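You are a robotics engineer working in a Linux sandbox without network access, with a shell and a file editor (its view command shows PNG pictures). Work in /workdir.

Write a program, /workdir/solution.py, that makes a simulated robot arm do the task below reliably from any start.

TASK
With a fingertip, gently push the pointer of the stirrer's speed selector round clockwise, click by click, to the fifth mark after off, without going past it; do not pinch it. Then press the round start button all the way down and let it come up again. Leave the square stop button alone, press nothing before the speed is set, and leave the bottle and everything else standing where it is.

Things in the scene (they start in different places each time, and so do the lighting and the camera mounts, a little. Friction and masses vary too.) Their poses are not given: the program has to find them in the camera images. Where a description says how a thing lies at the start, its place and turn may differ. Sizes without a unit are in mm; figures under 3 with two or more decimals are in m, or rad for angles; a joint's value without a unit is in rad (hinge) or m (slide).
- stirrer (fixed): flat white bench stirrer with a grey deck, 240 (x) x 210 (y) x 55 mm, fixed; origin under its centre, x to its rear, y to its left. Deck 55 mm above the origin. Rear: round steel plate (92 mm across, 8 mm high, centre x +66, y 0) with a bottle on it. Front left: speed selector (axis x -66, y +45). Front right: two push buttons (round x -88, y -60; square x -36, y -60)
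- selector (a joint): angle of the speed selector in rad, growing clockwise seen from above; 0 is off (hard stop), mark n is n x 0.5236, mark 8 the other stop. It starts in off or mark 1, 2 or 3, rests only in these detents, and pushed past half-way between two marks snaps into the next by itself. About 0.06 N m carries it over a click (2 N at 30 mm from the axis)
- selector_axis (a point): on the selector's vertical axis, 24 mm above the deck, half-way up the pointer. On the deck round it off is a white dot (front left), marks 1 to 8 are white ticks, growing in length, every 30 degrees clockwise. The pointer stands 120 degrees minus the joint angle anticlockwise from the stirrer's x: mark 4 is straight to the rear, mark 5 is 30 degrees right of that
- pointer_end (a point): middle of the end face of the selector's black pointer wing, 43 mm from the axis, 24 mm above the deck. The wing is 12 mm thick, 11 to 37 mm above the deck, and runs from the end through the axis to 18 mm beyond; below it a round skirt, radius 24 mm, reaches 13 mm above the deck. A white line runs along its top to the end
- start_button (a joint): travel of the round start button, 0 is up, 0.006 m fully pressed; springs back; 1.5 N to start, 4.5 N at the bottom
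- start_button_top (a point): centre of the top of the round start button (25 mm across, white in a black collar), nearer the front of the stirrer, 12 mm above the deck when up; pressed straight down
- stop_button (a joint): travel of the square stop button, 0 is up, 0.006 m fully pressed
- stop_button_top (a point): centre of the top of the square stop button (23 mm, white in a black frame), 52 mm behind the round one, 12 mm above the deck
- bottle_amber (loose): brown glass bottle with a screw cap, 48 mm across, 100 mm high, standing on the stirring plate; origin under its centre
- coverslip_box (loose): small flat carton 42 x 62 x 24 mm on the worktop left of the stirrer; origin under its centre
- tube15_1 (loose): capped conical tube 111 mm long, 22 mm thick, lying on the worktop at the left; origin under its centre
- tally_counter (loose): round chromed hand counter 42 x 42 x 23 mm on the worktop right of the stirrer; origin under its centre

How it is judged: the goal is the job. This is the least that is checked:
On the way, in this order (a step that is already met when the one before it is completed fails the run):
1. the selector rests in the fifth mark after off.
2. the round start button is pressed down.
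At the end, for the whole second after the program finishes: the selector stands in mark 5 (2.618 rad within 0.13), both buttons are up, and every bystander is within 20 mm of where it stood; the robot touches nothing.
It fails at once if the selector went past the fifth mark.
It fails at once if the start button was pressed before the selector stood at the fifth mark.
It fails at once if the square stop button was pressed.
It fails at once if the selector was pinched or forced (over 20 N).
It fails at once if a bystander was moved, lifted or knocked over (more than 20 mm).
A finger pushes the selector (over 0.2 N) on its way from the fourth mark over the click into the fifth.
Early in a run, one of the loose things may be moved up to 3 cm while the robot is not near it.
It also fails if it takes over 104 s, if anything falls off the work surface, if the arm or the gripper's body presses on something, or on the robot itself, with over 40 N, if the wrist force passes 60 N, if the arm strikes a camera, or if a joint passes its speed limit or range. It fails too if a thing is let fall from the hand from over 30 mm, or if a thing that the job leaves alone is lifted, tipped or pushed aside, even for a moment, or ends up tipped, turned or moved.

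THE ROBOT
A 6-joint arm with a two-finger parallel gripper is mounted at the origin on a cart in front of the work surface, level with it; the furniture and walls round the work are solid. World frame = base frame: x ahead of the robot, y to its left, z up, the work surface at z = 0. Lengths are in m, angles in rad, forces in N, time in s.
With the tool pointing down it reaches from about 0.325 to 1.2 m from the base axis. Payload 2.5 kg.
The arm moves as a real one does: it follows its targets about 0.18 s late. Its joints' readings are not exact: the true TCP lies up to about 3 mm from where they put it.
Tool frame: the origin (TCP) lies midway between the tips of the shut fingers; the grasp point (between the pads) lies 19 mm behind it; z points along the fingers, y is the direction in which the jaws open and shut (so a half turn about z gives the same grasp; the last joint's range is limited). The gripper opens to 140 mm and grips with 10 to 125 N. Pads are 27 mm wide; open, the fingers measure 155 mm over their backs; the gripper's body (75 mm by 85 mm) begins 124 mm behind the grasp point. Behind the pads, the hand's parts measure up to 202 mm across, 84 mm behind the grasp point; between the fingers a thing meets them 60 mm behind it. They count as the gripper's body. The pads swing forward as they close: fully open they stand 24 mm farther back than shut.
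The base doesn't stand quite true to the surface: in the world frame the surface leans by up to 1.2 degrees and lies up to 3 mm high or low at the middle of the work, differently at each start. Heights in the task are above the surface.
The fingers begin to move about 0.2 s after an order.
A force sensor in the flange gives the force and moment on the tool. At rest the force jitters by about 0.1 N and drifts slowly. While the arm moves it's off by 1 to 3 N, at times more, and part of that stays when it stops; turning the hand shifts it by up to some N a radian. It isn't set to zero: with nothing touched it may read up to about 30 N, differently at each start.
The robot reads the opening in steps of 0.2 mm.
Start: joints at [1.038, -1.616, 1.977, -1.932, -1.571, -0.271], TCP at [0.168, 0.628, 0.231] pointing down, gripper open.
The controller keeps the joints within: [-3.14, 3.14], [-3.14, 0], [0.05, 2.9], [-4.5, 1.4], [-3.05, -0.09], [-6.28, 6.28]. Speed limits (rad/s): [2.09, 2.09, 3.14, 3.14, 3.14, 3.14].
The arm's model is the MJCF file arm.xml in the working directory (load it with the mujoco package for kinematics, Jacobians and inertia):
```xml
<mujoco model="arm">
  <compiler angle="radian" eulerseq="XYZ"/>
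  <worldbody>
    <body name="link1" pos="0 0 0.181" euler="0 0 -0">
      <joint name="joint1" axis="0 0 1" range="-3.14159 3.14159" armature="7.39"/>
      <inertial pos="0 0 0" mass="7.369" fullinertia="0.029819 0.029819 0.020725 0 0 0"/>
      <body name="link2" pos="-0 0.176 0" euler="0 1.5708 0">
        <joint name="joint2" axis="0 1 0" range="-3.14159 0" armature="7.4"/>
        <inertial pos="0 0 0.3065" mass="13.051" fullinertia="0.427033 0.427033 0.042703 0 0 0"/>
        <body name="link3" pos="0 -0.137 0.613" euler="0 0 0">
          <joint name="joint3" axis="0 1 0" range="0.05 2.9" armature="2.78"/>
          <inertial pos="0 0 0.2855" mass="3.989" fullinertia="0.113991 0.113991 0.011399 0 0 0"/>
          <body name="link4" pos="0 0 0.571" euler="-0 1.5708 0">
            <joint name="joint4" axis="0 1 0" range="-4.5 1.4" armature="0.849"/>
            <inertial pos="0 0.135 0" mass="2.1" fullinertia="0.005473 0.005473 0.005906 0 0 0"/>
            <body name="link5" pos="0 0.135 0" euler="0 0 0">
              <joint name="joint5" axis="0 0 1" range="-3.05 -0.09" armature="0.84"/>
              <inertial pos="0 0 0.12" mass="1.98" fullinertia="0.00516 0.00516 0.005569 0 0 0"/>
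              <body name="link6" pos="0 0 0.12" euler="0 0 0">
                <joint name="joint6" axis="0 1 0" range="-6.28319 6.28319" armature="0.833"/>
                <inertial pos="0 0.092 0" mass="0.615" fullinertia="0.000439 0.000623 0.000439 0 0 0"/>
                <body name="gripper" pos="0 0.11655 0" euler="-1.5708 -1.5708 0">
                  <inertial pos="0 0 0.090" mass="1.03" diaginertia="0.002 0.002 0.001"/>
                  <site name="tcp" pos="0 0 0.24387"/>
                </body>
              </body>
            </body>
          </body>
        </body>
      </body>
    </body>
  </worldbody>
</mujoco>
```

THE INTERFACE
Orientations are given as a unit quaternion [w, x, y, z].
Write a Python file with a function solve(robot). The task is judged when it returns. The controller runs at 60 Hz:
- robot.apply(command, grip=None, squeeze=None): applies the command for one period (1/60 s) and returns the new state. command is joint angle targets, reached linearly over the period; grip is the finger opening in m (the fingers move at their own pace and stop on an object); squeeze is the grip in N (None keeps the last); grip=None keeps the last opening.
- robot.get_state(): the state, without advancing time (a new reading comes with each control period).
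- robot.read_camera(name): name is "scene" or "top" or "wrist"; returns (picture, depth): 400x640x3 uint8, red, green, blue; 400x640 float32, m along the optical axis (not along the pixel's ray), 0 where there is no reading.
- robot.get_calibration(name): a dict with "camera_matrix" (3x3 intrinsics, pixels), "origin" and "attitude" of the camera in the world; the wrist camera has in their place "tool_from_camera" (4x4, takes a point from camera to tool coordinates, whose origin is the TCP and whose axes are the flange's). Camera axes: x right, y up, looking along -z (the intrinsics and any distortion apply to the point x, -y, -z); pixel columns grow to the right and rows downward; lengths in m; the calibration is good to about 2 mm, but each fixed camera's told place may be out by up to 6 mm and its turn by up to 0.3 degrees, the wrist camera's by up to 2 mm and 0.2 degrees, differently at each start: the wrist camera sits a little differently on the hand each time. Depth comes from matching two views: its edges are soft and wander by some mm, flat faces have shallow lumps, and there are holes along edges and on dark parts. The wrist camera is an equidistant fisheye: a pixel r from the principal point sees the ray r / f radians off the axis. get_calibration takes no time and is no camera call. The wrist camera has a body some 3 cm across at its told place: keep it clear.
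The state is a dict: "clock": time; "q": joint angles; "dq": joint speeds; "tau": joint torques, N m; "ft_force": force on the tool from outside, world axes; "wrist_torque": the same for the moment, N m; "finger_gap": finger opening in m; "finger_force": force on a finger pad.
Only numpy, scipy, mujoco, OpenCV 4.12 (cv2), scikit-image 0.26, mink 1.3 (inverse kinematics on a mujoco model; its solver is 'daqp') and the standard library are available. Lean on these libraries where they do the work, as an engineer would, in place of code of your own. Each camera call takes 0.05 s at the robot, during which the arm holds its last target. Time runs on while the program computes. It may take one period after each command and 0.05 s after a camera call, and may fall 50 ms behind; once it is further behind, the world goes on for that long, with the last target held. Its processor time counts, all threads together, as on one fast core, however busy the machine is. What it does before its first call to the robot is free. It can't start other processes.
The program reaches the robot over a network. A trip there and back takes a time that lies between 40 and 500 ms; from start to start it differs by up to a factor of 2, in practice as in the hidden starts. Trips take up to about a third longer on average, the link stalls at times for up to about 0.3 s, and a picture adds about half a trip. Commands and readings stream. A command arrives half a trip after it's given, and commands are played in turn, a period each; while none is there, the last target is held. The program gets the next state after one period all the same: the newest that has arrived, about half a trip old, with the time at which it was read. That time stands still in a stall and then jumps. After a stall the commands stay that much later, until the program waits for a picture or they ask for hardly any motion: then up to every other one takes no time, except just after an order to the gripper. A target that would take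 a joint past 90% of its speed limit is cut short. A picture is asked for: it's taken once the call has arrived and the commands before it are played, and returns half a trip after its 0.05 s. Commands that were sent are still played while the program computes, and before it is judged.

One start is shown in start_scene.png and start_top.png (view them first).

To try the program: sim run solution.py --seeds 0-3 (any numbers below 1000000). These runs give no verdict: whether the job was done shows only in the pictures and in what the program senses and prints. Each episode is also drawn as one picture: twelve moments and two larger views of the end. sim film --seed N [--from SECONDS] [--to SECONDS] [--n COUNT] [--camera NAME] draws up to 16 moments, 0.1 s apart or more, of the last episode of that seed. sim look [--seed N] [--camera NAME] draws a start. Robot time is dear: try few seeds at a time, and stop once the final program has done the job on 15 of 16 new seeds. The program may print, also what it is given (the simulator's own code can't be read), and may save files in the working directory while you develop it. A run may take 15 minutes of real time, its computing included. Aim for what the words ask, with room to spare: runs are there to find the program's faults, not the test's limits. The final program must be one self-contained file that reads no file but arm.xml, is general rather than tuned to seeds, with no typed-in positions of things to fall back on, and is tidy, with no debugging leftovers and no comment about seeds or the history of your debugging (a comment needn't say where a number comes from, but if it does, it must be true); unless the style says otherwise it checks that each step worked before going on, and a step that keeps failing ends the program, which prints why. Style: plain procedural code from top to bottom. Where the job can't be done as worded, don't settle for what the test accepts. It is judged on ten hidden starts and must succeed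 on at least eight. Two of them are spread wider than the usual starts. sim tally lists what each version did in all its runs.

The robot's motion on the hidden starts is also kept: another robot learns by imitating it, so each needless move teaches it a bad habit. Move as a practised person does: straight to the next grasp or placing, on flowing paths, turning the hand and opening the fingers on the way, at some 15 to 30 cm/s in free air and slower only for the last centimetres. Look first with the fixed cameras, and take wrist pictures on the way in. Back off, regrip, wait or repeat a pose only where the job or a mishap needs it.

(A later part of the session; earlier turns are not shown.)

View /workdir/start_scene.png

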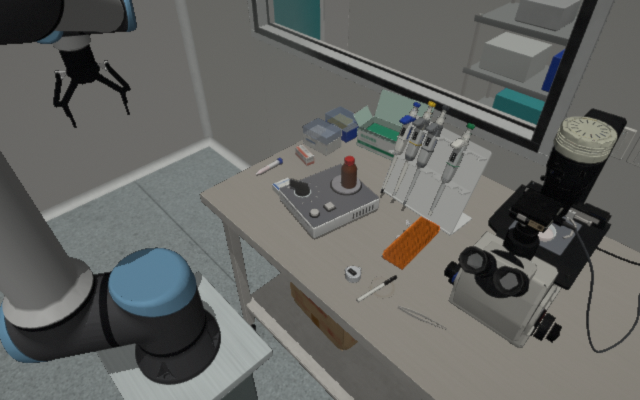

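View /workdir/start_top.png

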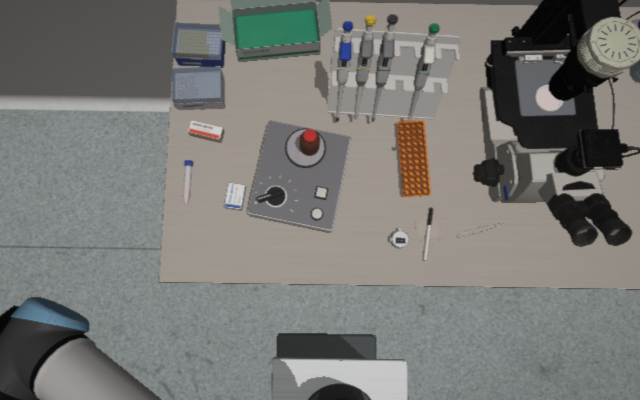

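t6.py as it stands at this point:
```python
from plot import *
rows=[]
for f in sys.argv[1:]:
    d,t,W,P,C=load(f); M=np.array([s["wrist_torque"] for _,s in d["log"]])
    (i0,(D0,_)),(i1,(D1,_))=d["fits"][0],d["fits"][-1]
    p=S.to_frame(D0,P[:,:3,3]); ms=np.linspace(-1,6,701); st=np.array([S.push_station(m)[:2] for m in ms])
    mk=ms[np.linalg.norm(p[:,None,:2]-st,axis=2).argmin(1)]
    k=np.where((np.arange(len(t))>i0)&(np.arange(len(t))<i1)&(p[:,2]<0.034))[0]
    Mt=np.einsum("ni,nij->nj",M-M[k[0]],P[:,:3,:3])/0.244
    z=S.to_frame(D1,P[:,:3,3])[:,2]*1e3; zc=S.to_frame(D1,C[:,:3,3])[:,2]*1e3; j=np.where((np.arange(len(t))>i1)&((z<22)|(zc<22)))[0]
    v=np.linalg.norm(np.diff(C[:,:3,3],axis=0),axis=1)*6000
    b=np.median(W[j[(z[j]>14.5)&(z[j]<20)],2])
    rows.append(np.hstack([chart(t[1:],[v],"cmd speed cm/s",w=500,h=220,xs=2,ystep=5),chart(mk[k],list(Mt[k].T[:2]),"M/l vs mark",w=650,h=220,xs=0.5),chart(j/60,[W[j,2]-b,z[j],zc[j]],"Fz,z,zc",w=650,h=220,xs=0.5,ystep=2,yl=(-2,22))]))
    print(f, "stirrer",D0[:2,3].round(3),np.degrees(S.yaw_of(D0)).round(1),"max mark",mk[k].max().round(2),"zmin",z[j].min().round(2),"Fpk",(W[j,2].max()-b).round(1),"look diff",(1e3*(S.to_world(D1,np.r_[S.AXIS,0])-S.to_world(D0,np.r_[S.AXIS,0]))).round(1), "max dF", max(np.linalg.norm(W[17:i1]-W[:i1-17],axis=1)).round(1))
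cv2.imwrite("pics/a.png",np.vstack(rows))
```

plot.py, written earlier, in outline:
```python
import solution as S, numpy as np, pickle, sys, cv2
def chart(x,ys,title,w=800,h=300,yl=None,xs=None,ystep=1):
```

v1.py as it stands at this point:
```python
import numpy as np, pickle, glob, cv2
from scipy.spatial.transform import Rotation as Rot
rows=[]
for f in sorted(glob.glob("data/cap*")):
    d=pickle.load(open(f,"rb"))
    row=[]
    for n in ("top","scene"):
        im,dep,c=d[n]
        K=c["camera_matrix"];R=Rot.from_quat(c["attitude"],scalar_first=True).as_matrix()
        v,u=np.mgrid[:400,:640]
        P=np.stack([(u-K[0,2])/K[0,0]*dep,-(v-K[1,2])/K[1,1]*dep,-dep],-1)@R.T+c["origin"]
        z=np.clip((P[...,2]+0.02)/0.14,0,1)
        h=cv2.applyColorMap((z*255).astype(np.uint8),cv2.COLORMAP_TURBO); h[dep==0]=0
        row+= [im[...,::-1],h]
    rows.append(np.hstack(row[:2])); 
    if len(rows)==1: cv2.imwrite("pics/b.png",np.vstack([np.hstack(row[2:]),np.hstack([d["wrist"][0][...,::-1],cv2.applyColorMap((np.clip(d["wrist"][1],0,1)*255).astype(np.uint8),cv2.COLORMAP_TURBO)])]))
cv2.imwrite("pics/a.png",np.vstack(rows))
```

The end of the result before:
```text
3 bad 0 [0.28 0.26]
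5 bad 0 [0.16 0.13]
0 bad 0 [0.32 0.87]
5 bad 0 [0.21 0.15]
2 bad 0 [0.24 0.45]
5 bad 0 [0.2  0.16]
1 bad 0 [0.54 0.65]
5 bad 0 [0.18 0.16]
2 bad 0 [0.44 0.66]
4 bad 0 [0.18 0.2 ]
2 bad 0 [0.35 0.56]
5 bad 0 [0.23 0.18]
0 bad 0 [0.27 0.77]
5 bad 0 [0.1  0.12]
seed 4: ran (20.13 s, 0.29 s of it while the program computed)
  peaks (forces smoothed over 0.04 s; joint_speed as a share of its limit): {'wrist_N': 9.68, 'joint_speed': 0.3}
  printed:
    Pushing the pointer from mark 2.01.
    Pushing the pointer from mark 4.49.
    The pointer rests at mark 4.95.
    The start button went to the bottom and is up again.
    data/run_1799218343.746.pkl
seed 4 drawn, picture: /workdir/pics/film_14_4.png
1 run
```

```bash
cd /workdir; cat solution.py; sim run solution.py --seeds 100-107
```

```text
"""Push a stirrer's speed selector round to mark 5 with a fingertip, then press its start button.

A fixed camera finds the stirrer and a wrist picture on the way in refines its place. With the
fingers shut and pointing down, the back of one fingertip pushes the end of the pointer over the
clicks while the hand turns with it. A wrist picture above the start button confirms the mark,
and the button is pressed by feel.

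The "deck frame" has the stirrer's axes and its origin at the middle of the deck.
A "station" is a place of the hand, [x, y, z, yaw]: the TCP and the heading of the tool's x.
"""
import cv2
import mink
import mujoco
import numpy as np
from scipy.optimize import least_squares
from scipy.spatial.transform import Rotation

# The stirrer, in the deck frame.
DECK_SIZE = np.array([0.240, 0.210])
DECK_HEIGHT = 0.055
AXIS = np.array([-0.066, 0.045])
SKIRT_RADIUS = 0.024
WING_END, WING_TAIL, WING_HALF_WIDTH, WING_TOP = 0.043, 0.018, 0.006, 0.037
START_BUTTON, START_RADIUS = np.array([-0.088, -0.060]), 0.0125
STOP_BUTTON, STOP_HALF_WIDTH = np.array([-0.036, -0.060]), 0.0115
BUTTON_TOP, BUTTON_TRAVEL = 0.012, 0.006
SPRING_START, SPRING_END = 1.5, 4.5
PLATE, PLATE_RADIUS, PLATE_TOP = np.array([0.066, 0.0]), 0.046, 0.008
OFF_HEADING, CLICK = np.radians(120), np.radians(30)
GOAL_MARK = 5
IN_DETENT = 0.2              # clicks; friction can also hold the pointer half-way between marks

# The push.
FINGER_THICKNESS = 0.0075
SLANT = np.radians(8)        # keeps the contact on the wing's end, where the lever is longest
PUSH_HEIGHT = 0.020          # of the fingertip: above the skirt, well below the wing's top
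CLEAR_HEIGHT = 0.062
RUN_UP = 0.6                 # clicks between where the finger comes down and the pointer
STOP_SHORT = 0.3             # clicks before the goal; the detent does the rest
PUSH_FARTHER = 0.1           # clicks added after a push that fell short

# The press.
HOVER_HEIGHT = 0.042
HEIGHT_DOUBT = 0.004         # how far the button's top may be from where it was seen
ARM_GIVE = 0.00035           # how much the arm yields to a firm press
BOTTOM_FORCE = 6.5           # more than the button's spring can give
PRESS_TIMEOUT = 10.0

# Motion.
PERIOD = 1 / 60
FREE_SPEED, NEAR_SPEED, PUSH_SPEED = 0.28, 0.16, 0.035
PRESS_SPEED, CREEP_SPEED = 0.006, 0.0003
TURN_SPEED = 1.3
SETTLE_TIME = 0.2
BUMP_FORCE, BUMP_TIME = 12.0, 0.3
ATTEMPTS = 3

ARM = mink.Configuration(mujoco.MjModel.from_xml_path("arm.xml"))
TCP_TASK = mink.FrameTask("tcp", "site", position_cost=1.0, orientation_cost=1.0)


class Failure(Exception):
    """A step cannot be done; the message says why."""


# ---------------------------------------------------------------- geometry

def pose(rotation, position):
    matrix = np.eye(4)
    matrix[:3, :3], matrix[:3, 3] = rotation, position
    return matrix


def turn_z(angle):
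    return Rotation.from_rotvec([0.0, 0.0, angle]).as_matrix()


def direction(angle):
    return np.array([np.cos(angle), np.sin(angle)])


def yaw_of(frame):
    return np.arctan2(frame[1, 0], frame[0, 0])


def to_world(frame, points):
    return points @ frame[:3, :3].T + frame[:3, 3]


def to_frame(frame, points):
    return (points - frame[:3, 3]) @ frame[:3, :3]


def pointer_heading(mark):
    return OFF_HEADING - mark * CLICK


def tcp_pose(q):
    ARM.update(q)
    return ARM.get_transform_frame_to_world("tcp", "site").as_matrix()


def joints_for(station, q):
    """Joint angles near q that put the hand, pointing down, at a station in the world."""
    ARM.update(q)
    rotation = turn_z(station[3]) @ np.diag([1.0, -1.0, -1.0])
    TCP_TASK.set_target(mink.SE3.from_matrix(pose(rotation, station[:3])))
    for _ in range(3):
        ARM.integrate_inplace(mink.solve_ik(ARM, [TCP_TASK], 1.0, "daqp", damping=1e-9), 1.0)
    return ARM.q.copy()


# ---------------------------------------------------------------- seeing

def take_points(robot, camera):
    """Take a picture; return the world point of every pixel, NaN where there is no depth."""
    _, depth = robot.read_camera(camera)
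    calibration = robot.get_calibration(camera)
    matrix = calibration["camera_matrix"]
    rows, columns = np.indices(depth.shape)
    x, y = (columns - matrix[0, 2]) / matrix[0, 0], (rows - matrix[1, 2]) / matrix[1, 1]
    if camera == "wrist":
        off_axis = np.maximum(np.hypot(x, y), 1e-9)
        stretch = np.tan(off_axis) / off_axis
        x, y = x * stretch, y * stretch
        frame = tcp_pose(robot.get_state()["q"]) @ calibration["tool_from_camera"]
    else:
        attitude = Rotation.from_quat(calibration["attitude"], scalar_first=True)
        frame = pose(attitude.as_matrix(), calibration["origin"])
    depth = np.where(depth > 0, depth, np.nan)
    return to_world(frame, np.dstack([x * depth, -y * depth, -depth]))


def level_frame(points):
    """The frame, near the points' own, whose xy plane is the plane most of them lie in."""
    design = np.c_[points[:, :2], np.ones(len(points))]
    plane = np.array([0.0, 0.0, np.median(points[:, 2])])
    for tolerance in (0.015, 0.008, 0.004, 0.003):
        near = np.abs(design @ plane - points[:, 2]) < tolerance
        plane = np.linalg.lstsq(design[near], points[near, 2], rcond=None)[0]
    tilt, _ = Rotation.align_vectors([[-plane[0], -plane[1], 1.0]], [[0.0, 0.0, 1.0]])
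    return pose(tilt.as_matrix(), [0.0, 0.0, plane[2]])


def find_stirrer(world):
    """Deck frame and pointer's mark from a fixed camera's points, or None if it is not seen."""
    sparse = world[::3, ::3].reshape(-1, 3)
    table = level_frame(sparse[np.abs(sparse[:, 2]) < 0.03])
    points = to_frame(table, world)
    at_deck_height = np.abs(points[..., 2] - DECK_HEIGHT) < 0.010
    mask = cv2.morphologyEx(at_deck_height.astype(np.uint8), cv2.MORPH_CLOSE, np.ones((3, 3)))
    count, labels = cv2.connectedComponents(cv2.morphologyEx(mask, cv2.MORPH_OPEN, np.ones((5, 5))))
    raised = world[points[..., 2] > DECK_HEIGHT + 0.02]
    for label in range(1, count):
        patch = points[(labels == label) & at_deck_height, :2]
        centre, size, degrees = cv2.minAreaRect(patch.astype(np.float32))
        if np.abs(np.sort(size)[::-1] - DECK_SIZE).max() > 0.02:
            continue
        # Of the two ways round, the right one has the wing and the bottle in their places.
        long_side = np.radians(degrees if size[0] > size[1] else degrees + 90)
        for yaw in (long_side, long_side + np.pi):
            deck = table @ pose(turn_z(yaw), [*centre, DECK_HEIGHT])
            local = to_frame(deck, raised)
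            spokes = local[:, :2] - AXIS
            radius = np.linalg.norm(spokes, axis=1)
            low = local[:, 2] < WING_TOP + 0.01
            wing = spokes[low & (radius > SKIRT_RADIUS) & (radius < WING_END)]
            bottle = ~low & (np.linalg.norm(local[:, :2] - PLATE, axis=1) < PLATE_RADIUS)
            if len(wing) >= 5 and bottle.sum() >= 20:
                x, y = np.median(wing, axis=0)
                return deck, round((OFF_HEADING - np.arctan2(y, x)) / CLICK)
    return None


def survey(robot):
    for camera in ("top", "scene") * ATTEMPTS:
        found = find_stirrer(take_points(robot, camera))
        if found:
            return found
    raise Failure("the fixed cameras do not find the stirrer")


def outside_disc(points, centre, radius):
    return np.linalg.norm(points - centre, axis=1) - radius


def outside_box(points, centre, half_size, yaw=0.0):
    excess = np.abs((points - centre) @ turn_z(yaw)[:2, :2]) - half_size
    return np.linalg.norm(np.maximum(excess, 0), axis=1) + np.minimum(excess.max(axis=1), 0)


def outside_wing(points, mark):
    heading = pointer_heading(mark)
    centre = AXIS + (WING_END - WING_TAIL) / 2 * direction(heading)
    return outside_box(points, centre, [(WING_END + WING_TAIL) / 2, WING_HALF_WIDTH], heading)


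def outside_controls(points, mark):
    return np.min([outside_wing(points, mark),
                   outside_disc(points, AXIS, SKIRT_RADIUS),
                   outside_disc(points, START_BUTTON, START_RADIUS),
                   outside_box(points, STOP_BUTTON, STOP_HALF_WIDTH),
                   outside_disc(points, PLATE, PLATE_RADIUS)], axis=0)


def fit_stirrer(world, deck, expected_mark):
    """Refined deck frame and pointer's mark from the wrist camera's points, or None if no match."""
    points = to_frame(deck, world)
    # Depth is smeared round the edges of the hand and the bottle.
    tall = cv2.dilate((points[..., 2] > WING_TOP + 0.02).astype(np.uint8), np.ones((5, 5)))
    points = points[(tall == 0) & (np.abs(points[..., :2]) < DECK_SIZE / 2 - 0.005).all(axis=2)]
    surface = points[np.abs(points[:, 2]) < 0.015]
    if len(surface) < 1000:
        return None
    level = level_frame(surface[::4])
    points = to_frame(level, points)
    flat, height = points[:, :2], points[:, 2]

    by_selector = outside_disc(flat, AXIS, WING_END) < 0.02
    wing = flat[by_selector & (np.abs(height - WING_TOP) < 0.004)]
    if len(wing) < 100:
        return None
    x, y = np.linalg.svd(wing - wing.mean(axis=0), full_matrices=False)[2][0]
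    slip = (pointer_heading(expected_mark) - np.arctan2(y, x) + np.pi / 2) % np.pi - np.pi / 2
    mark = expected_mark + slip / CLICK
    near = outside_controls(flat, mark) < 0.018
    tops = flat[near & (height > PLATE_TOP - 0.001) & (height < BUTTON_TOP + 0.003)][::2]
    bare = flat[near & (np.abs(height) < 0.002)][::2]
    wing = wing[::2]

    def misfit(trial):
        """How far, in mm, raised points lie outside their parts and bare deck lies inside them."""
        shift, turn, pointer = trial[:2], turn_z(trial[2])[:2, :2], trial[3]
        astray = np.r_[outside_wing((wing - shift) @ turn, pointer),
                       outside_controls((tops - shift) @ turn, pointer),
                       -outside_controls((bare - shift) @ turn, pointer)]
        return 1000 * np.maximum(astray + 0.001, 0)

    guess, leeway = np.array([0.0, 0.0, 0.0, mark]), np.array([0.025, 0.025, 0.1, 0.5])
    fit = least_squares(misfit, guess, bounds=(guess - leeway, guess + leeway), x_scale=leeway,
                        loss="soft_l1", ftol=1e-3)
    if np.mean(fit.fun > 3.0) > 0.05:
        return None
    return deck @ level @ pose(turn_z(fit.x[2]), [*fit.x[:2], 0.0]), fit.x[3]


def look_closely(robot, deck, expected_mark):
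    for _ in range(ATTEMPTS):
        found = fit_stirrer(take_points(robot, "wrist"), deck, expected_mark)
        if found:
            return found
    raise Failure("the wrist pictures do not match the stirrer")


def start_button_is_up(robot, deck):
    points = to_frame(deck, take_points(robot, "wrist")).reshape(-1, 3)
    over = outside_disc(points[:, :2], START_BUTTON, START_RADIUS) < -0.003
    heights = points[over & (points[:, 2] < 2 * BUTTON_TOP), 2]
    return len(heights) >= 10 and np.median(heights) > BUTTON_TOP - BUTTON_TRAVEL / 3


# ---------------------------------------------------------------- moving

def plan(q, deck, legs, blend):
    """World stations, one a period, along (deck station, speed) legs; corners take blend seconds."""
    start = tcp_pose(q)
    stations = [[*start[:3, 3], yaw_of(start)]]
    stations += [[*to_world(deck, np.array(goal[:3])), goal[3] + yaw_of(deck)] for goal, _ in legs]
    stations = np.array(stations)
    stations[:, 3] = np.unwrap(stations[:, 3])
    steps = np.diff(stations, axis=0)
    durations = np.maximum(np.linalg.norm(steps[:, :3], axis=1) / [speed for _, speed in legs],
                           np.abs(steps[:, 3]) / TURN_SPEED)
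    times = np.r_[0.0, np.cumsum(durations)]
    window = np.hanning(round(blend / PERIOD))
    window /= window.sum()
    ticks = np.arange(2 - len(window), times[-1] / PERIOD + len(window) - 1) * PERIOD
    return np.column_stack([np.convolve(np.interp(ticks, times, column), window, "valid")
                            for column in stations.T])


def glide(robot, q, deck, legs, blend=0.4, bump_force=BUMP_FORCE):
    """Move along the legs, fingers shut, and let the arm catch up. Returns the last joint target."""
    path = plan(q, deck, legs, blend)
    targets, forces = [], []
    for station in [*path, *[path[-1]] * round(SETTLE_TIME / PERIOD)]:
        q = joints_for(station, q)
        targets.append(q)
        forces.append(robot.apply(q, grip=0.0, squeeze=20.0)["ft_force"])
        # The sensor's offset wanders as the arm moves, so only a sudden change counts.
        earlier = forces[-round(BUMP_TIME / PERIOD):][0]
        if np.linalg.norm(forces[-1] - earlier) > bump_force:
            for target in reversed(targets[-round(1.5 / PERIOD):]):
                robot.apply(target)
            raise Failure("the hand ran into something and has backed off")
    return q


def look_station(mark):
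    """A station on the way in to the pointer from which the fingers do not hide the selector."""
    yaw = pointer_heading(mark) - SLANT
    place = AXIS + 0.015 * direction(yaw) + 0.070 * direction(yaw + np.pi / 2)
    return [*place, CLEAR_HEIGHT, yaw]


def push_station(mark):
    """The station at which the finger's back touches the wing's end when that stands at mark."""
    heading = pointer_heading(mark)
    yaw = heading - SLANT
    corner = AXIS + WING_END * direction(heading) + WING_HALF_WIDTH * direction(heading + np.pi / 2)
    return [*(corner + FINGER_THICKNESS * direction(yaw + np.pi / 2)), PUSH_HEIGHT, yaw]


def push_pointer(robot, q, deck, mark, stop):
    """Come down behind the pointer, push it over each click up to stop, go on above the button."""
    arc = [push_station(m) for m in np.linspace(mark, stop, int((stop - mark) * 10) + 2)]
    entry = [*push_station(mark - RUN_UP)[:3], arc[0][3]]
    x, y, _, yaw = arc[-1]
    legs = [(entry, NEAR_SPEED)] + [(station, PUSH_SPEED) for station in arc]
    legs += [([x, y, PUSH_HEIGHT + 0.004, yaw], PUSH_SPEED),
             ([x, y, CLEAR_HEIGHT, yaw], NEAR_SPEED),
             ([*START_BUTTON, HOVER_HEIGHT, yaw], NEAR_SPEED)]
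    return glide(robot, q, deck, legs)


def feel_button(heights, forces):
    """Height of the button's top and the present push on it, from the readings on the way down.

    The spring's step and ramp are fitted to the readings. Before the touch, the top comes out
    at the lowest height reached so far.
    """
    heights, forces = np.array(heights), np.array(forces)
    tops = np.arange(heights.min() - 0.00005, BUTTON_TOP + HEIGHT_DOUBT + 0.002, 0.00005)
    if len(tops) == 0:
        return heights.min(), 0.0
    depths = tops[:, None] - heights
    spring = (depths > 0) * (SPRING_START + (SPRING_END - SPRING_START) * depths / BUTTON_TRAVEL)
    best = np.argmin(np.var(forces - spring, axis=1))
    return tops[best], np.median(forces[-3:]) - np.median(forces - spring[best])


def press_start(robot, q, deck):
    """Press the start button and lift off it. Returns the joint target and whether it bottomed.

    The readings come too late to stop on the hard bottom, so the target is never sent much more
    than the button's travel below the top as it has been felt.
    """
    yaw = yaw_of(tcp_pose(q)) - yaw_of(deck)
    legs = [([*START_BUTTON, BUTTON_TOP + HEIGHT_DOUBT + 0.001, yaw], NEAR_SPEED / 2),
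            ([*START_BUTTON, BUTTON_TOP - BUTTON_TRAVEL - HEIGHT_DOUBT, yaw], PRESS_SPEED)]
    path = plan(q, deck, legs, blend=0.3)
    path_heights = to_frame(deck, path[:, :3])[:, 2]
    step, creep, top, bottomed = 0, 0.0, BUTTON_TOP + HEIGHT_DOUBT, False
    heights, forces = [], []
    for _ in range(round(PRESS_TIMEOUT / PERIOD)):
        q = joints_for(path[step], q)
        state = robot.apply(q)
        height = to_frame(deck, tcp_pose(state["q"])[:3, 3])[2]
        if height < BUTTON_TOP + 2 * HEIGHT_DOUBT:
            heights.append(height)
            forces.append(state["ft_force"][2])
            top, push = feel_button(heights, forces)
            if push > BOTTOM_FORCE:
                bottomed = top - height > 0.9 * BUTTON_TRAVEL
                break
        floor = top - BUTTON_TRAVEL - ARM_GIVE - creep
        if step + 1 < len(path) and path_heights[step + 1] > floor - PRESS_SPEED * PERIOD / 2:
            step += 1
        elif height - path_heights[step] < ARM_GIVE:
            creep += CREEP_SPEED * PERIOD
    legs = [([*START_BUTTON, BUTTON_TOP + 0.002, yaw], PUSH_SPEED),
            ([*START_BUTTON, CLEAR_HEIGHT, yaw], NEAR_SPEED)]
    return glide(robot, q, deck, legs, blend=0.25, bump_force=np.inf), bottomed


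# ---------------------------------------------------------------- the job

def do_job(robot):
    q = robot.get_state()["q"]
    deck, mark = survey(robot)

    stop = GOAL_MARK - STOP_SHORT
    for _ in range(ATTEMPTS):
        if not -0.5 < mark < stop:
            raise Failure(f"the pointer, at mark {mark:.2f}, cannot be pushed on to {GOAL_MARK}")
        q = glide(robot, q, deck, [(look_station(mark), FREE_SPEED)], blend=0.6)
        expected = mark
        deck, mark = look_closely(robot, deck, expected)
        if abs(mark - expected) > 0.5 or mark >= stop:
            continue
        print(f"Pushing the pointer from mark {mark:.2f}.")
        q = push_pointer(robot, q, deck, mark, stop)
        deck, mark = look_closely(robot, deck, GOAL_MARK)
        if abs(mark - GOAL_MARK) < IN_DETENT:
            break
        stop += PUSH_FARTHER
    else:
        raise Failure(f"the pointer is at mark {mark:.2f} after {ATTEMPTS} attempts")
    print(f"The pointer rests at mark {mark:.2f}.")

    for _ in range(ATTEMPTS):
        q, bottomed = press_start(robot, q, deck)
        if bottomed:
            break
        print("The start button was not felt to reach the bottom.")
        deck, _ = look_closely(robot, deck, GOAL_MARK)
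    else:
        raise Failure("the start button does not go all the way down")
    if not any(start_button_is_up(robot, deck) for _ in range(ATTEMPTS)):
        raise Failure("the start button is not seen to be up again")
    print("The start button went to the bottom and is up again.")


def solve(robot):
    try:
        do_job(robot)
    except Failure as failure:
        print(f"Stopped: {failure}.")
seed 100: ran (12.93 s, 0.17 s of it while the program computed)
  peaks (forces smoothed over 0.04 s; joint_speed as a share of its limit): {'wrist_N': 8.58, 'joint_speed': 0.24}
  printed:
    Pushing the pointer from mark 3.05.
    The pointer rests at mark 4.92.
    The start button went to the bottom and is up again.
seed 101: ran (16.13 s, 0.21 s of it while the program computed)
  peaks (forces smoothed over 0.04 s; joint_speed as a share of its limit): {'wrist_N': 10.15, 'joint_speed': 0.3}
  printed:
    Pushing the pointer from mark 1.05.
    The pointer rests at mark 4.96.
    The start button went to the bottom and is up again.
seed 102: ran (13.75 s, 0.16 s of it while the program computed)
  peaks (forces smoothed over 0.04 s; joint_speed as a share of its limit): {'wrist_N': 8.36, 'joint_speed': 0.25}
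  printed:
    Pushing the pointer from mark 2.04.
    The pointer rests at mark 4.94.
    The start button went to the bottom and is up again.
seed 103: ran (14.57 s, 0.26 s of it while the program computed)
  peaks (forces smoothed over 0.04 s; joint_speed as a share of its limit): {'wrist_N': 10.78, 'joint_speed': 0.26}
  printed:
    Pushing the pointer from mark 3.07.
    The pointer rests at mark 4.95.
    The start button went to the bottom and is up again.
seed 104: ran (15.09 s, 0.19 s of it while the program computed)
  peaks (forces smoothed over 0.04 s; joint_speed as a share of its limit): {'wrist_N': 11.63, 'joint_speed': 0.27}
  printed:
    Pushing the pointer from mark 1.04.
    The pointer rests at mark 4.97.
    The start button went to the bottom and is up again.
seed 105: ran (15.46 s, 0.17 s of it while the program computed)
  peaks (forces smoothed over 0.04 s; joint_speed as a share of its limit): {'wrist_N': 17.62, 'joint_speed': 0.29}
  printed:
    Pushing the pointer from mark 1.04.
    The pointer rests at mark 4.97.
    The start button went to the bottom and is up again.
seed 106: ran (14.51 s, 0.17 s of it while the program computed)
  peaks (forces smoothed over 0.04 s; joint_speed as a share of its limit): {'wrist_N': 23.06, 'joint_speed': 0.31}
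  printed:
    Pushing the pointer from mark 3.03.
    The pointer rests at mark 4.96.
    The start button went to the bottom and is up again.
seed 107: ran (14.08 s, 0.15 s of it while the program computed)
  peaks (forces smoothed over 0.04 s; joint_speed as a share of its limit): {'wrist_N': 12.28, 'joint_speed': 0.34}
  printed:
    Pushing the pointer from mark 2.02.
    The pointer rests at mark 4.98.
    The start button went to the bottom and is up again.
seed 100 drawn, picture: /workdir/pics/film_22_100.png
seed 101 drawn, picture: /workdir/pics/film_22_101.png
seed 102 drawn, picture: /workdir/pics/film_22_102.png
seed 103 drawn, picture: /workdir/pics/film_22_103.png
seed 104 drawn, picture: /workdir/pics/film_22_104.png
seed 105 drawn, picture: /workdir/pics/film_22_105.png
seed 106 drawn, picture: /workdir/pics/film_22_106.png
seed 107 drawn, picture: /workdir/pics/film_22_107.png
8 run
```

```bash
cd /workdir; mv data/run_* old/; cat solution.py devtail.py > dev.py; sim run dev.py --seeds 105-106; python t6.py data/run_*; cat > t9.py <<'E'
from plot import *
for f in sys.argv[1:]:
    d,t,W,P,C=load(f); i1,(D1,_)=d["fits"][-1]
    z=S.to_frame(D1,P[:,:3,3])[:,2]; zc=S.to_frame(D1,C[:,:3,3])[:,2]; H=[];F=[]
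    for n,i in enumerate(range(i1,len(t))):
        if z[i]<0.02:
            H.append(z[i]);F.append(W[i,2]); top,push=S.feel_button(H,F)
            if n%3==0 or push>6.5: print(round(t[i],2),round(zc[i]*1e3,2),round(z[i]*1e3,2),round(W[i,2]-F[0],1),"top",round(top*1e3,2),round(push,1))
            if push>6.5: break
    print()
E
python t9.py data/run_*
```

View /workdir/pics/a.png

```text
seed 105: ran (15.49 s, 0.22 s of it while the program computed)
  peaks (forces smoothed over 0.04 s; joint_speed as a share of its limit): {'wrist_N': 18.46, 'joint_speed': 0.29}
  printed:
    Pushing the pointer from mark 1.04.
    The pointer rests at mark 4.95.
    The start button went to the bottom and is up again.
    data/run_1799218444.149.pkl
seed 106: ran (14.52 s, 0.18 s of it while the program computed)
  peaks (forces smoothed over 0.04 s; joint_speed as a share of its limit): {'wrist_N': 20.19, 'joint_speed': 0.31}
  printed:
    Pushing the pointer from mark 3.03.
    The pointer rests at mark 4.96.
    The start button went to the bottom and is up again.
    data/run_1799218440.685.pkl
seed 105 drawn, picture: /workdir/pics/film_24_105.png
seed 106 drawn, picture: /workdir/pics/film_24_106.png
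2 run
data/run_1799218440.685.pkl stirrer [ 0.538 -0.002] 5.2 max mark 4.69 zmin 5.18 Fpk 18.4 look diff [-0.3  0.7  0.7] max dF 3.9
data/run_1799218444.149.pkl stirrer [0.564 0.086] -3.3 max mark 4.69 zmin 5.65 Fpk 16.1 look diff [-4.4  0.7  0.3] max dF 5.1
9.44 13.59 19.75 0.0 top 19.75 0.0
9.49 13.29 18.26 -0.0 top 18.26 0.0
9.55 12.99 17.15 0.6 top 17.1 0.2
9.6 12.69 16.5 0.2 top 16.45 0.1
9.7 12.39 15.63 -0.0 top 15.58 0.1
9.75 12.09 15.28 0.4 top 15.23 0.2
9.8 11.79 14.97 0.2 top 14.92 0.1
9.85 11.49 14.66 0.2 top 14.61 0.0
9.88 11.19 14.44 0.4 top 14.39 0.2
9.93 10.89 14.14 0.2 top 14.09 0.3
9.98 10.59 13.84 0.6 top 13.79 0.3
10.04 10.29 13.49 0.4 top 13.44 0.1
10.09 9.99 13.19 0.8 top 13.14 0.3
10.11 9.69 13.09 0.7 top 13.04 0.3
10.12 9.39 12.99 0.7 top 12.94 0.3
10.18 9.09 12.68 0.3 top 12.63 0.1
10.22 8.79 12.38 0.3 top 12.33 -0.0
10.34 8.49 11.67 0.4 top 11.62 0.0
10.34 8.19 11.67 0.4 top 11.62 0.0
10.34 7.89 11.67 0.4 top 11.62 0.0
10.49 7.59 10.82 2.1 top 11.32 0.0
10.54 7.29 10.57 2.3 top 11.42 1.9
10.59 6.99 10.34 2.1 top 11.34 1.9
10.64 6.69 10.09 2.4 top 11.29 2.0
10.69 6.39 9.87 2.4 top 11.32 2.1
10.73 6.09 9.71 2.8 top 11.31 2.1
10.78 5.79 9.53 3.0 top 11.28 2.4
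10.81 5.49 9.43 2.7 top 11.23 2.3
10.85 5.19 9.25 2.9 top 11.2 2.2
10.9 4.89 8.99 2.9 top 11.14 2.5
10.99 4.79 8.49 3.3 top 11.14 2.8
11.04 4.79 8.19 3.6 top 11.14 3.1
11.08 4.79 7.95 4.0 top 11.2 3.5
11.13 4.79 7.66 4.4 top 11.26 3.7
11.18 4.79 7.41 4.3 top 11.31 3.6
11.22 4.79 7.12 4.0 top 11.32 3.6
11.29 4.79 6.73 4.5 top 11.33 3.6
11.34 4.79 6.43 4.2 top 11.33 3.8
11.38 4.79 6.18 4.3 top 11.33 4.1
11.42 4.79 5.98 4.7 top 11.33 3.9
11.47 4.79 5.68 4.7 top 11.28 4.1
11.55 4.79 5.31 11.1 top 11.51 4.4
11.57 4.79 5.3 12.6 top 11.65 10.8

10.28 13.99 19.69 0.0 top 19.69 0.0
10.31 13.69 18.66 -0.0 top 18.66 0.0
10.36 13.39 17.55 0.0 top 17.5 0.0
10.41 13.09 16.8 -0.1 top 16.75 -0.2
10.43 12.79 16.5 -0.1 top 16.45 -0.1
10.51 12.49 15.81 0.4 top 15.76 -0.1
10.53 12.19 15.62 0.6 top 15.57 0.4
10.58 11.89 15.24 0.6 top 15.19 0.3
10.63 11.59 14.92 0.3 top 14.87 0.0
10.68 11.29 14.6 0.3 top 14.55 -0.3
10.78 10.99 14.09 0.0 top 14.04 -0.2
10.82 10.69 13.82 -0.2 top 13.77 -0.0
10.84 10.39 13.73 -0.1 top 13.68 -0.3
10.89 10.09 13.46 0.0 top 13.41 -0.1
10.94 9.79 13.16 0.1 top 13.11 0.0
10.99 9.49 12.88 0.5 top 12.83 0.1
11.04 9.19 12.57 -0.0 top 12.52 -0.1
11.12 8.89 12.12 -0.1 top 12.07 -0.1
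11.12 8.59 12.08 0.1 top 12.03 0.0
11.12 8.29 12.08 0.1 top 12.03 0.0
11.12 7.99 12.08 0.1 top 12.03 0.0
11.12 7.69 12.08 0.1 top 12.03 0.0
11.35 7.39 10.78 2.1 top 11.78 0.0
11.42 7.09 10.4 2.5 top 11.95 2.2
11.47 6.79 10.17 2.5 top 12.02 2.4
11.5 6.49 10.03 2.6 top 11.88 2.5
11.53 6.19 9.95 2.7 top 11.85 2.5
11.58 5.89 9.87 2.8 top 11.92 2.7
11.65 5.59 9.72 2.9 top 11.97 2.8
11.7 5.59 9.55 3.0 top 12.0 2.9
11.72 5.59 9.46 3.0 top 12.01 2.9
11.72 5.59 9.46 3.0 top 12.06 2.9
11.87 5.59 8.73 2.8 top 12.03 2.8
11.92 5.59 8.43 3.4 top 11.98 3.1
11.97 5.59 8.14 3.1 top 11.94 3.2
12.02 5.59 7.85 3.1 top 11.85 3.0
12.08 5.49 7.51 3.4 top 11.81 3.3
12.12 5.49 7.23 3.7 top 11.78 3.5
12.16 5.39 7.02 3.4 top 11.72 3.3
12.21 5.29 6.73 4.2 top 11.68 3.8
12.26 5.29 6.43 4.1 top 11.68 4.0
12.27 5.29 6.38 4.3 top 11.68 4.2
12.32 5.29 6.12 4.3 top 11.67 4.0
12.37 5.29 5.95 4.0 top 11.65 3.9
12.46 5.29 5.84 8.2 top 11.84 7.1
```

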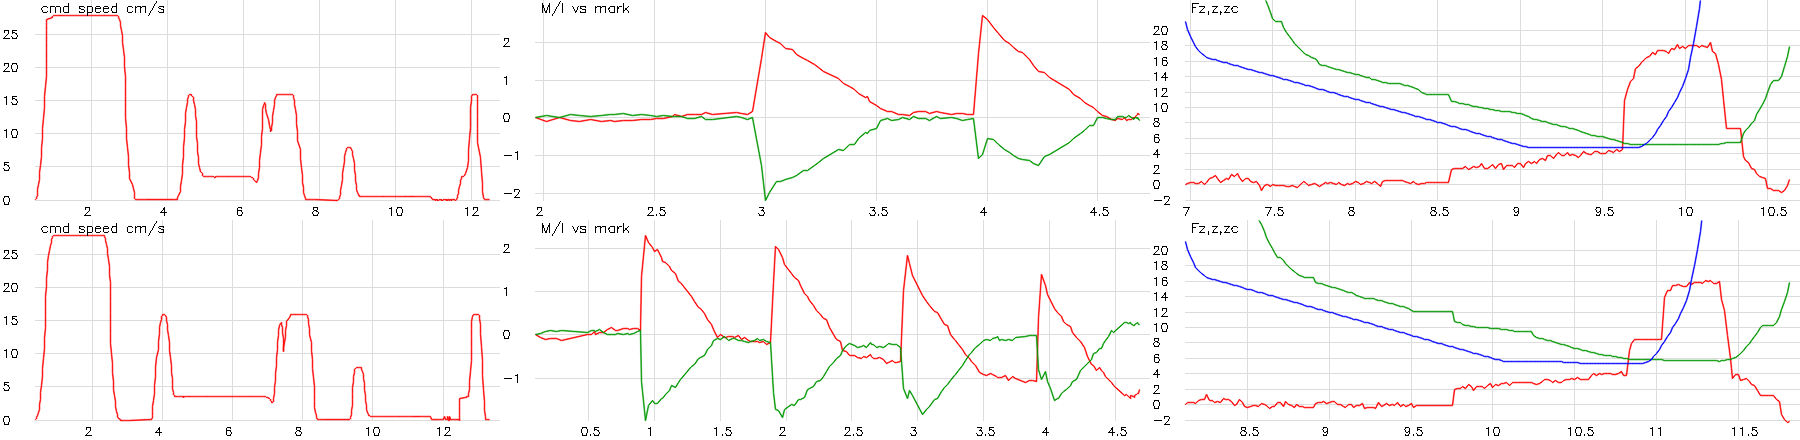

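```bash
cd /workdir; python - <<'E'
s=open("solution.py").read()
def rep(a,b):
    global s
    assert s.count(a)==1,a
    s=s.replace(a,b)
rep('''ARM_GIVE = 0.00035           # how much the arm yields to a firm press
''','''FEEL_HEIGHT = 0.018          # force readings below this height are used to feel for the top
ARM_GIVE = 0.0004            # how much the arm yields to a firm press
''')
rep('''BUTTON_TOP + HEIGHT_DOUBT + 0.002, 0.00005)
    if len(tops) == 0:
        return heights.min(), 0.0
''','''FEEL_HEIGHT, 0.00005)
''')
rep('''    return tops[best], np.median(forces[-3:]) - np.median(forces - spring[best])
''','''    # A stall of the link can hide the step: lean towards the last reading before the touch.
    top = np.min(heights[heights > tops[best]], initial=tops[best] + 0.0004)
    return top, np.median(forces[-3:]) - np.median(forces - spring[best])
''')
rep("if height < BUTTON_TOP + 2 * HEIGHT_DOUBT:","if height < FEEL_HEIGHT:")
open("solution.py","w").write(s)
E
sed -i 's/z\[i\]<0.02/z[i]<0.018/' t9.py; python t9.py data/run_* | awk 'NR%6==0'; sim run solution.py --seeds 200-207
```

```text
9.85 11.49 14.66 0.3 top 14.66 -0.0
10.11 9.69 13.09 0.9 top 13.09 0.3
10.34 7.89 11.67 0.6 top 11.67 0.0
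10.73 6.09 9.71 2.9 top 11.61 2.1
11.04 4.79 8.19 3.8 top 11.49 3.1
11.34 4.79 6.43 4.3 top 11.67 3.7

10.58 11.89 15.24 0.3 top 15.24 0.3
10.89 10.09 13.46 -0.2 top 13.46 -0.0
11.12 8.29 12.08 -0.1 top 12.08 0.0
11.5 6.49 10.03 2.3 top 12.08 2.5
11.72 5.59 9.46 2.8 top 12.08 2.9
12.12 5.49 7.23 3.4 top 12.08 3.5
12.37 5.29 5.95 3.7 top 12.05 3.9
seed 200: ran (15.32 s, 0.15 s of it while the program computed)
  peaks (forces smoothed over 0.04 s; joint_speed as a share of its limit): {'wrist_N': 9.45, 'joint_speed': 0.24}
  printed:
    Pushing the pointer from mark 2.03.
    The pointer rests at mark 4.96.
    The start button went to the bottom and is up again.
seed 201: ran (14.99 s, 0.21 s of it while the program computed)
  peaks (forces smoothed over 0.04 s; joint_speed as a share of its limit): {'wrist_N': 9.76, 'joint_speed': 0.27}
  printed:
    Pushing the pointer from mark 2.04.
    The pointer rests at mark 4.94.
    The start button went to the bottom and is up again.
seed 202: ran (15.17 s, 0.23 s of it while the program computed)
  peaks (forces smoothed over 0.04 s; joint_speed as a share of its limit): {'wrist_N': 11.89, 'joint_speed': 0.3}
  printed:
    Pushing the pointer from mark 1.00.
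    The pointer rests at mark 4.94.
    The start button went to the bottom and is up again.
seed 203: ran (15.57 s, 0.17 s of it while the program computed)
  peaks (forces smoothed over 0.04 s; joint_speed as a share of its limit): {'wrist_N': 9.11, 'joint_speed': 0.28}
  printed:
    Pushing the pointer from mark 1.04.
    The pointer rests at mark 4.97.
    The start button went to the bottom and is up again.
seed 204: ran (17.37 s, 0.17 s of it while the program computed)
  peaks (forces smoothed over 0.04 s; joint_speed as a share of its limit): {'wrist_N': 8.55, 'joint_speed': 0.28}
  printed:
    Pushing the pointer from mark 0.02.
    The pointer rests at mark 4.95.
    The start button went to the bottom and is up again.
seed 205: ran (16.01 s, 0.16 s of it while the program computed)
  peaks (forces smoothed over 0.04 s; joint_speed as a share of its limit): {'wrist_N': 10.18, 'joint_speed': 0.26}
  printed:
    Pushing the pointer from mark 1.04.
    The pointer rests at mark 4.94.
    The start button went to the bottom and is up again.
seed 206: ran (13.94 s, 0.22 s of it while the program computed)
  peaks (forces smoothed over 0.04 s; joint_speed as a share of its limit): {'wrist_N': 9.85, 'joint_speed': 0.25}
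  printed:
    Pushing the pointer from mark 3.05.
    The pointer rests at mark 4.98.
    The start button went to the bottom and is up again.
seed 207: ran (14.17 s, 0.18 s of it while the program computed)
  peaks (forces smoothed over 0.04 s; joint_speed as a share of its limit): {'wrist_N': 9.56, 'joint_speed': 0.29}
  printed:
    Pushing the pointer from mark 3.06.
    The pointer rests at mark 4.95.
    The start button went to the bottom and is up again.
seed 200 drawn, picture: /workdir/pics/film_32_200.png
seed 201 drawn, picture: /workdir/pics/film_32_201.png
seed 202 drawn, picture: /workdir/pics/film_32_202.png
seed 203 drawn, picture: /workdir/pics/film_32_203.png
seed 204 drawn, picture: /workdir/pics/film_32_204.png
seed 205 drawn, picture: /workdir/pics/film_32_205.png
seed 206 drawn, picture: /workdir/pics/film_32_206.png
seed 207 drawn, picture: /workdir/pics/film_32_207.png
8 run
```

```bash
cd /workdir; sim run solution.py --seeds 208-215; sim film --seed 204 --from 4.0 --to 16 --n 16 --camera wrist; sim tally | tail -20
python - <<'E'
import cv2,glob,numpy as np
ims=[]
for s in range(200,216):
    im=cv2.imread(sorted(glob.glob(f"pics/film_*_{s}.png"))[-1])[675+60:675+340,80:440].copy()
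    cv2.putText(im,str(s),(5,20),0,0.7,(0,255,255),2); ims.append(cv2.resize(im,None,fx=1.25,fy=1.25))
cv2.imwrite("pics/b.png",np.vstack([np.hstack(ims[i:i+4]) for i in range(0,16,4)]))
E
cp $(ls -t pics/part_*_204.png | head -1) pics/a.png
```

View /workdir/pics/b.png

View /workdir/pics/a.png

```text
seed 208: ran (13.9 s, 0.15 s of it while the program computed)
  peaks (forces smoothed over 0.04 s; joint_speed as a share of its limit): {'wrist_N': 10.04, 'joint_speed': 0.24}
  printed:
    Pushing the pointer from mark 3.03.
    The pointer rests at mark 4.94.
    The start button went to the bottom and is up again.
seed 209: ran (17.16 s, 0.21 s of it while the program computed)
  peaks (forces smoothed over 0.04 s; joint_speed as a share of its limit): {'wrist_N': 10.75, 'joint_speed': 0.29}
  printed:
    Pushing the pointer from mark 0.07.
    The pointer rests at mark 4.96.
    The start button went to the bottom and is up again.
seed 210: ran (16.57 s, 0.16 s of it while the program computed)
  peaks (forces smoothed over 0.04 s; joint_speed as a share of its limit): {'wrist_N': 10.91, 'joint_speed': 0.29}
  printed:
    Pushing the pointer from mark 0.04.
    The pointer rests at mark 4.94.
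    The start button went to the bottom and is up again.
seed 211: ran (16.37 s, 0.15 s of it while the program computed)
  peaks (forces smoothed over 0.04 s; joint_speed as a share of its limit): {'wrist_N': 10.38, 'joint_speed': 0.32}
  printed:
    Pushing the pointer from mark 1.07.
    The pointer rests at mark 4.97.
    The start button went to the bottom and is up again.
seed 212: ran (15.76 s, 0.16 s of it while the program computed)
  peaks (forces smoothed over 0.04 s; joint_speed as a share of its limit): {'wrist_N': 9.03, 'joint_speed': 0.34}
  printed:
    Pushing the pointer from mark 1.04.
    The pointer rests at mark 4.94.
    The start button went to the bottom and is up again.
seed 213: ran (15.42 s, 0.16 s of it while the program computed)
  peaks (forces smoothed over 0.04 s; joint_speed as a share of its limit): {'wrist_N': 10.98, 'joint_speed': 0.32}
  printed:
    Pushing the pointer from mark 1.05.
    The pointer rests at mark 4.97.
    The start button went to the bottom and is up again.
seed 214: ran (14.21 s, 0.14 s of it while the program computed)
  peaks (forces smoothed over 0.04 s; joint_speed as a share of its limit): {'wrist_N': 10.27, 'joint_speed': 0.3}
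  printed:
    Pushing the pointer from mark 2.02.
    The pointer rests at mark 4.95.
    The start button went to the bottom and is up again.
seed 215: ran (15.64 s, 0.14 s of it while the program computed)
  peaks (forces smoothed over 0.04 s; joint_speed as a share of its limit): {'wrist_N': 11.43, 'joint_speed': 0.3}
  printed:
    Pushing the pointer from mark 2.05.
    The pointer rests at mark 4.97.
    The start button went to the bottom and is up again.
seed 208 drawn, picture: /workdir/pics/film_40_208.png
seed 209 drawn, picture: /workdir/pics/film_40_209.png
seed 210 drawn, picture: /workdir/pics/film_40_210.png
seed 211 drawn, picture: /workdir/pics/film_40_211.png
seed 212 drawn, picture: /workdir/pics/film_40_212.png
seed 213 drawn, picture: /workdir/pics/film_40_213.png
seed 214 drawn, picture: /workdir/pics/film_40_214.png
seed 215 drawn, picture: /workdir/pics/film_40_215.png
8 run
picture: /workdir/pics/part_2_204.png
version 1, cap.py: 3 runs, on seeds 0-2; peak wrist force 0 N, highest fall 0 mm, largest shift of a thing to be left alone 0 mm
version 2, probe.py: 3 runs, on seeds 3-5; peak wrist force 2 N, highest fall 0 mm, largest shift of a thing to be left alone 0 mm
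version 3, dev.py: 2 runs, on seeds 3-4; peak wrist force 38 N, highest fall 0 mm, largest shift of a thing to be left alone 0 mm
version 4, dev.py: 4 runs, on seeds 0-3; peak wrist force 13 N, highest fall 0 mm, largest shift of a thing to be left alone 0 mm
version 5, dev_retry.py: 1 runs, on seeds 4; peak wrist force 2 N, highest fall 0 mm, largest shift of a thing to be left alone 0 mm
version 6, dev_retry.py: 1 runs, on seeds 4; peak wrist force 10 N, highest fall 0 mm, largest shift of a thing to be left alone 0 mm
version 7, solution.py: 8 runs, on seeds 100-107; peak wrist force 23 N, highest fall 0 mm, largest shift of a thing to be left alone 0 mm
version 8, dev.py: 2 runs, on seeds 105-106; peak wrist force 20 N, highest fall 0 mm, largest shift of a thing to be left alone 0 mm
version 9, solution.py as it stands: 16 runs, on seeds 200-215; peak wrist force 12 N, highest fall 0 mm, largest shift of a thing to be left alone 0 mm
```

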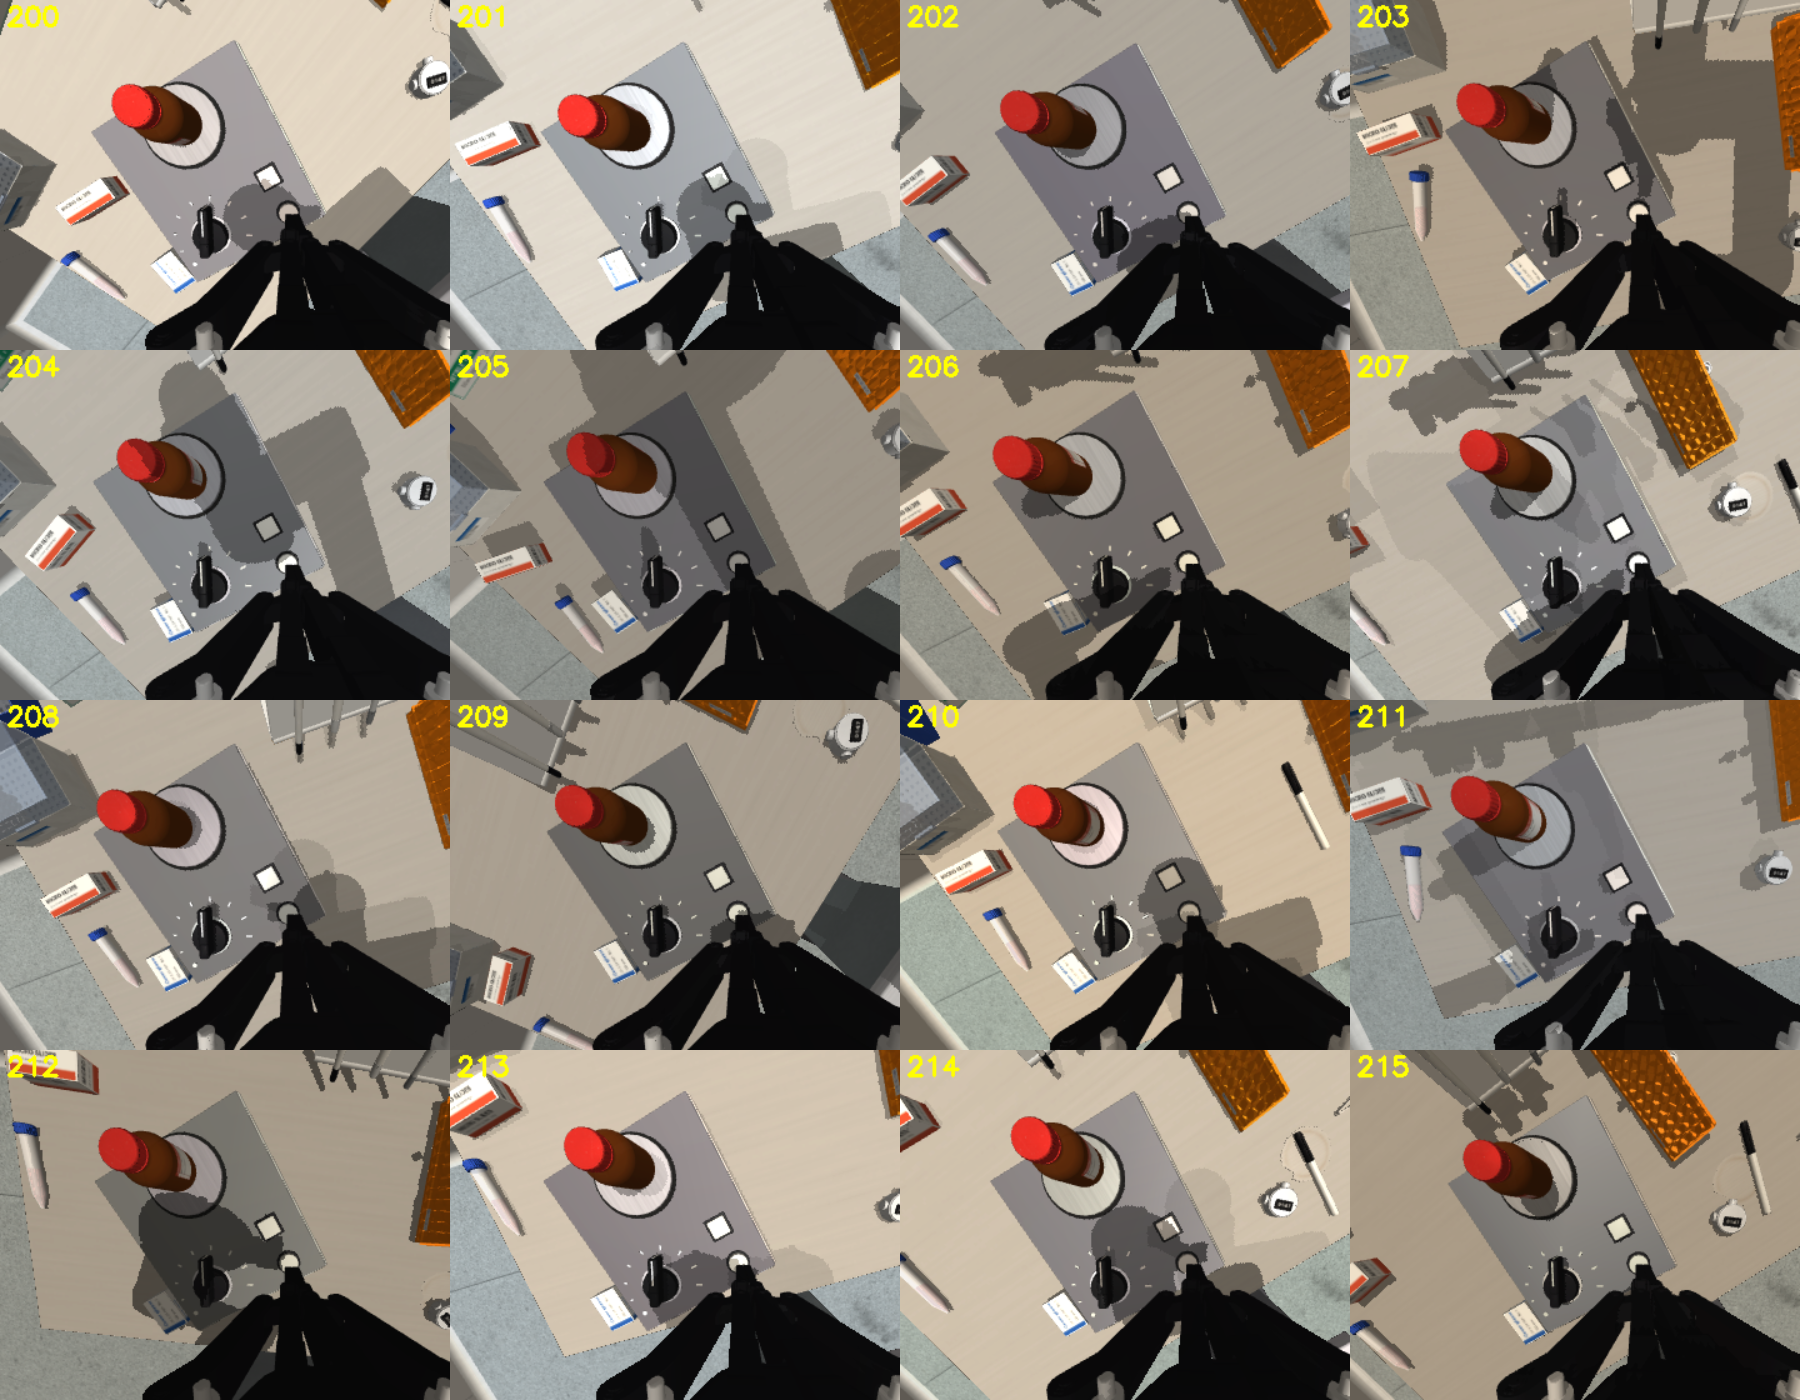

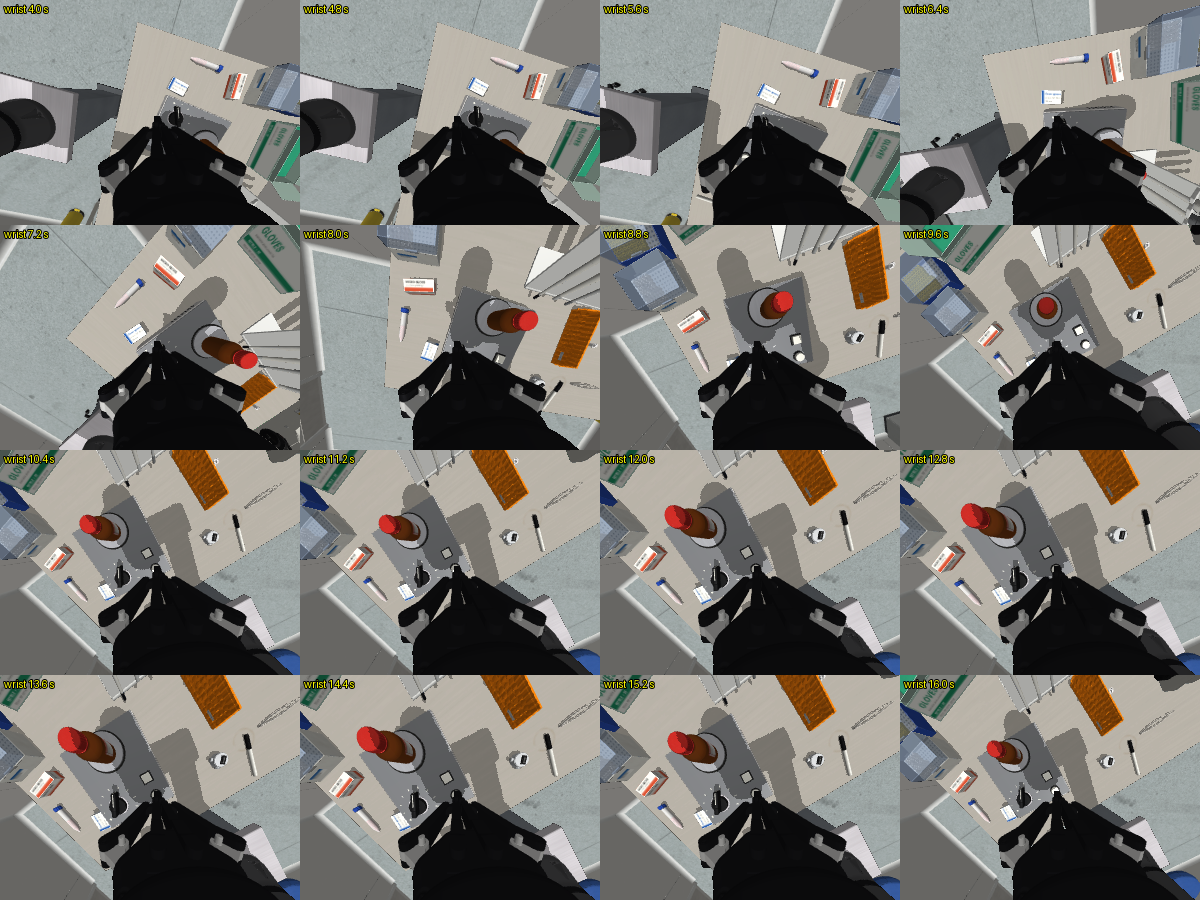

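```bash
cd /workdir; rm -rf data old __pycache__ base.py cap.py probe.py plot.py dev*.py t[0-9].py v[0-9].py; ls
```

```text
arm.xml
pics
solution.py
start_scene.png
start_top.png
```

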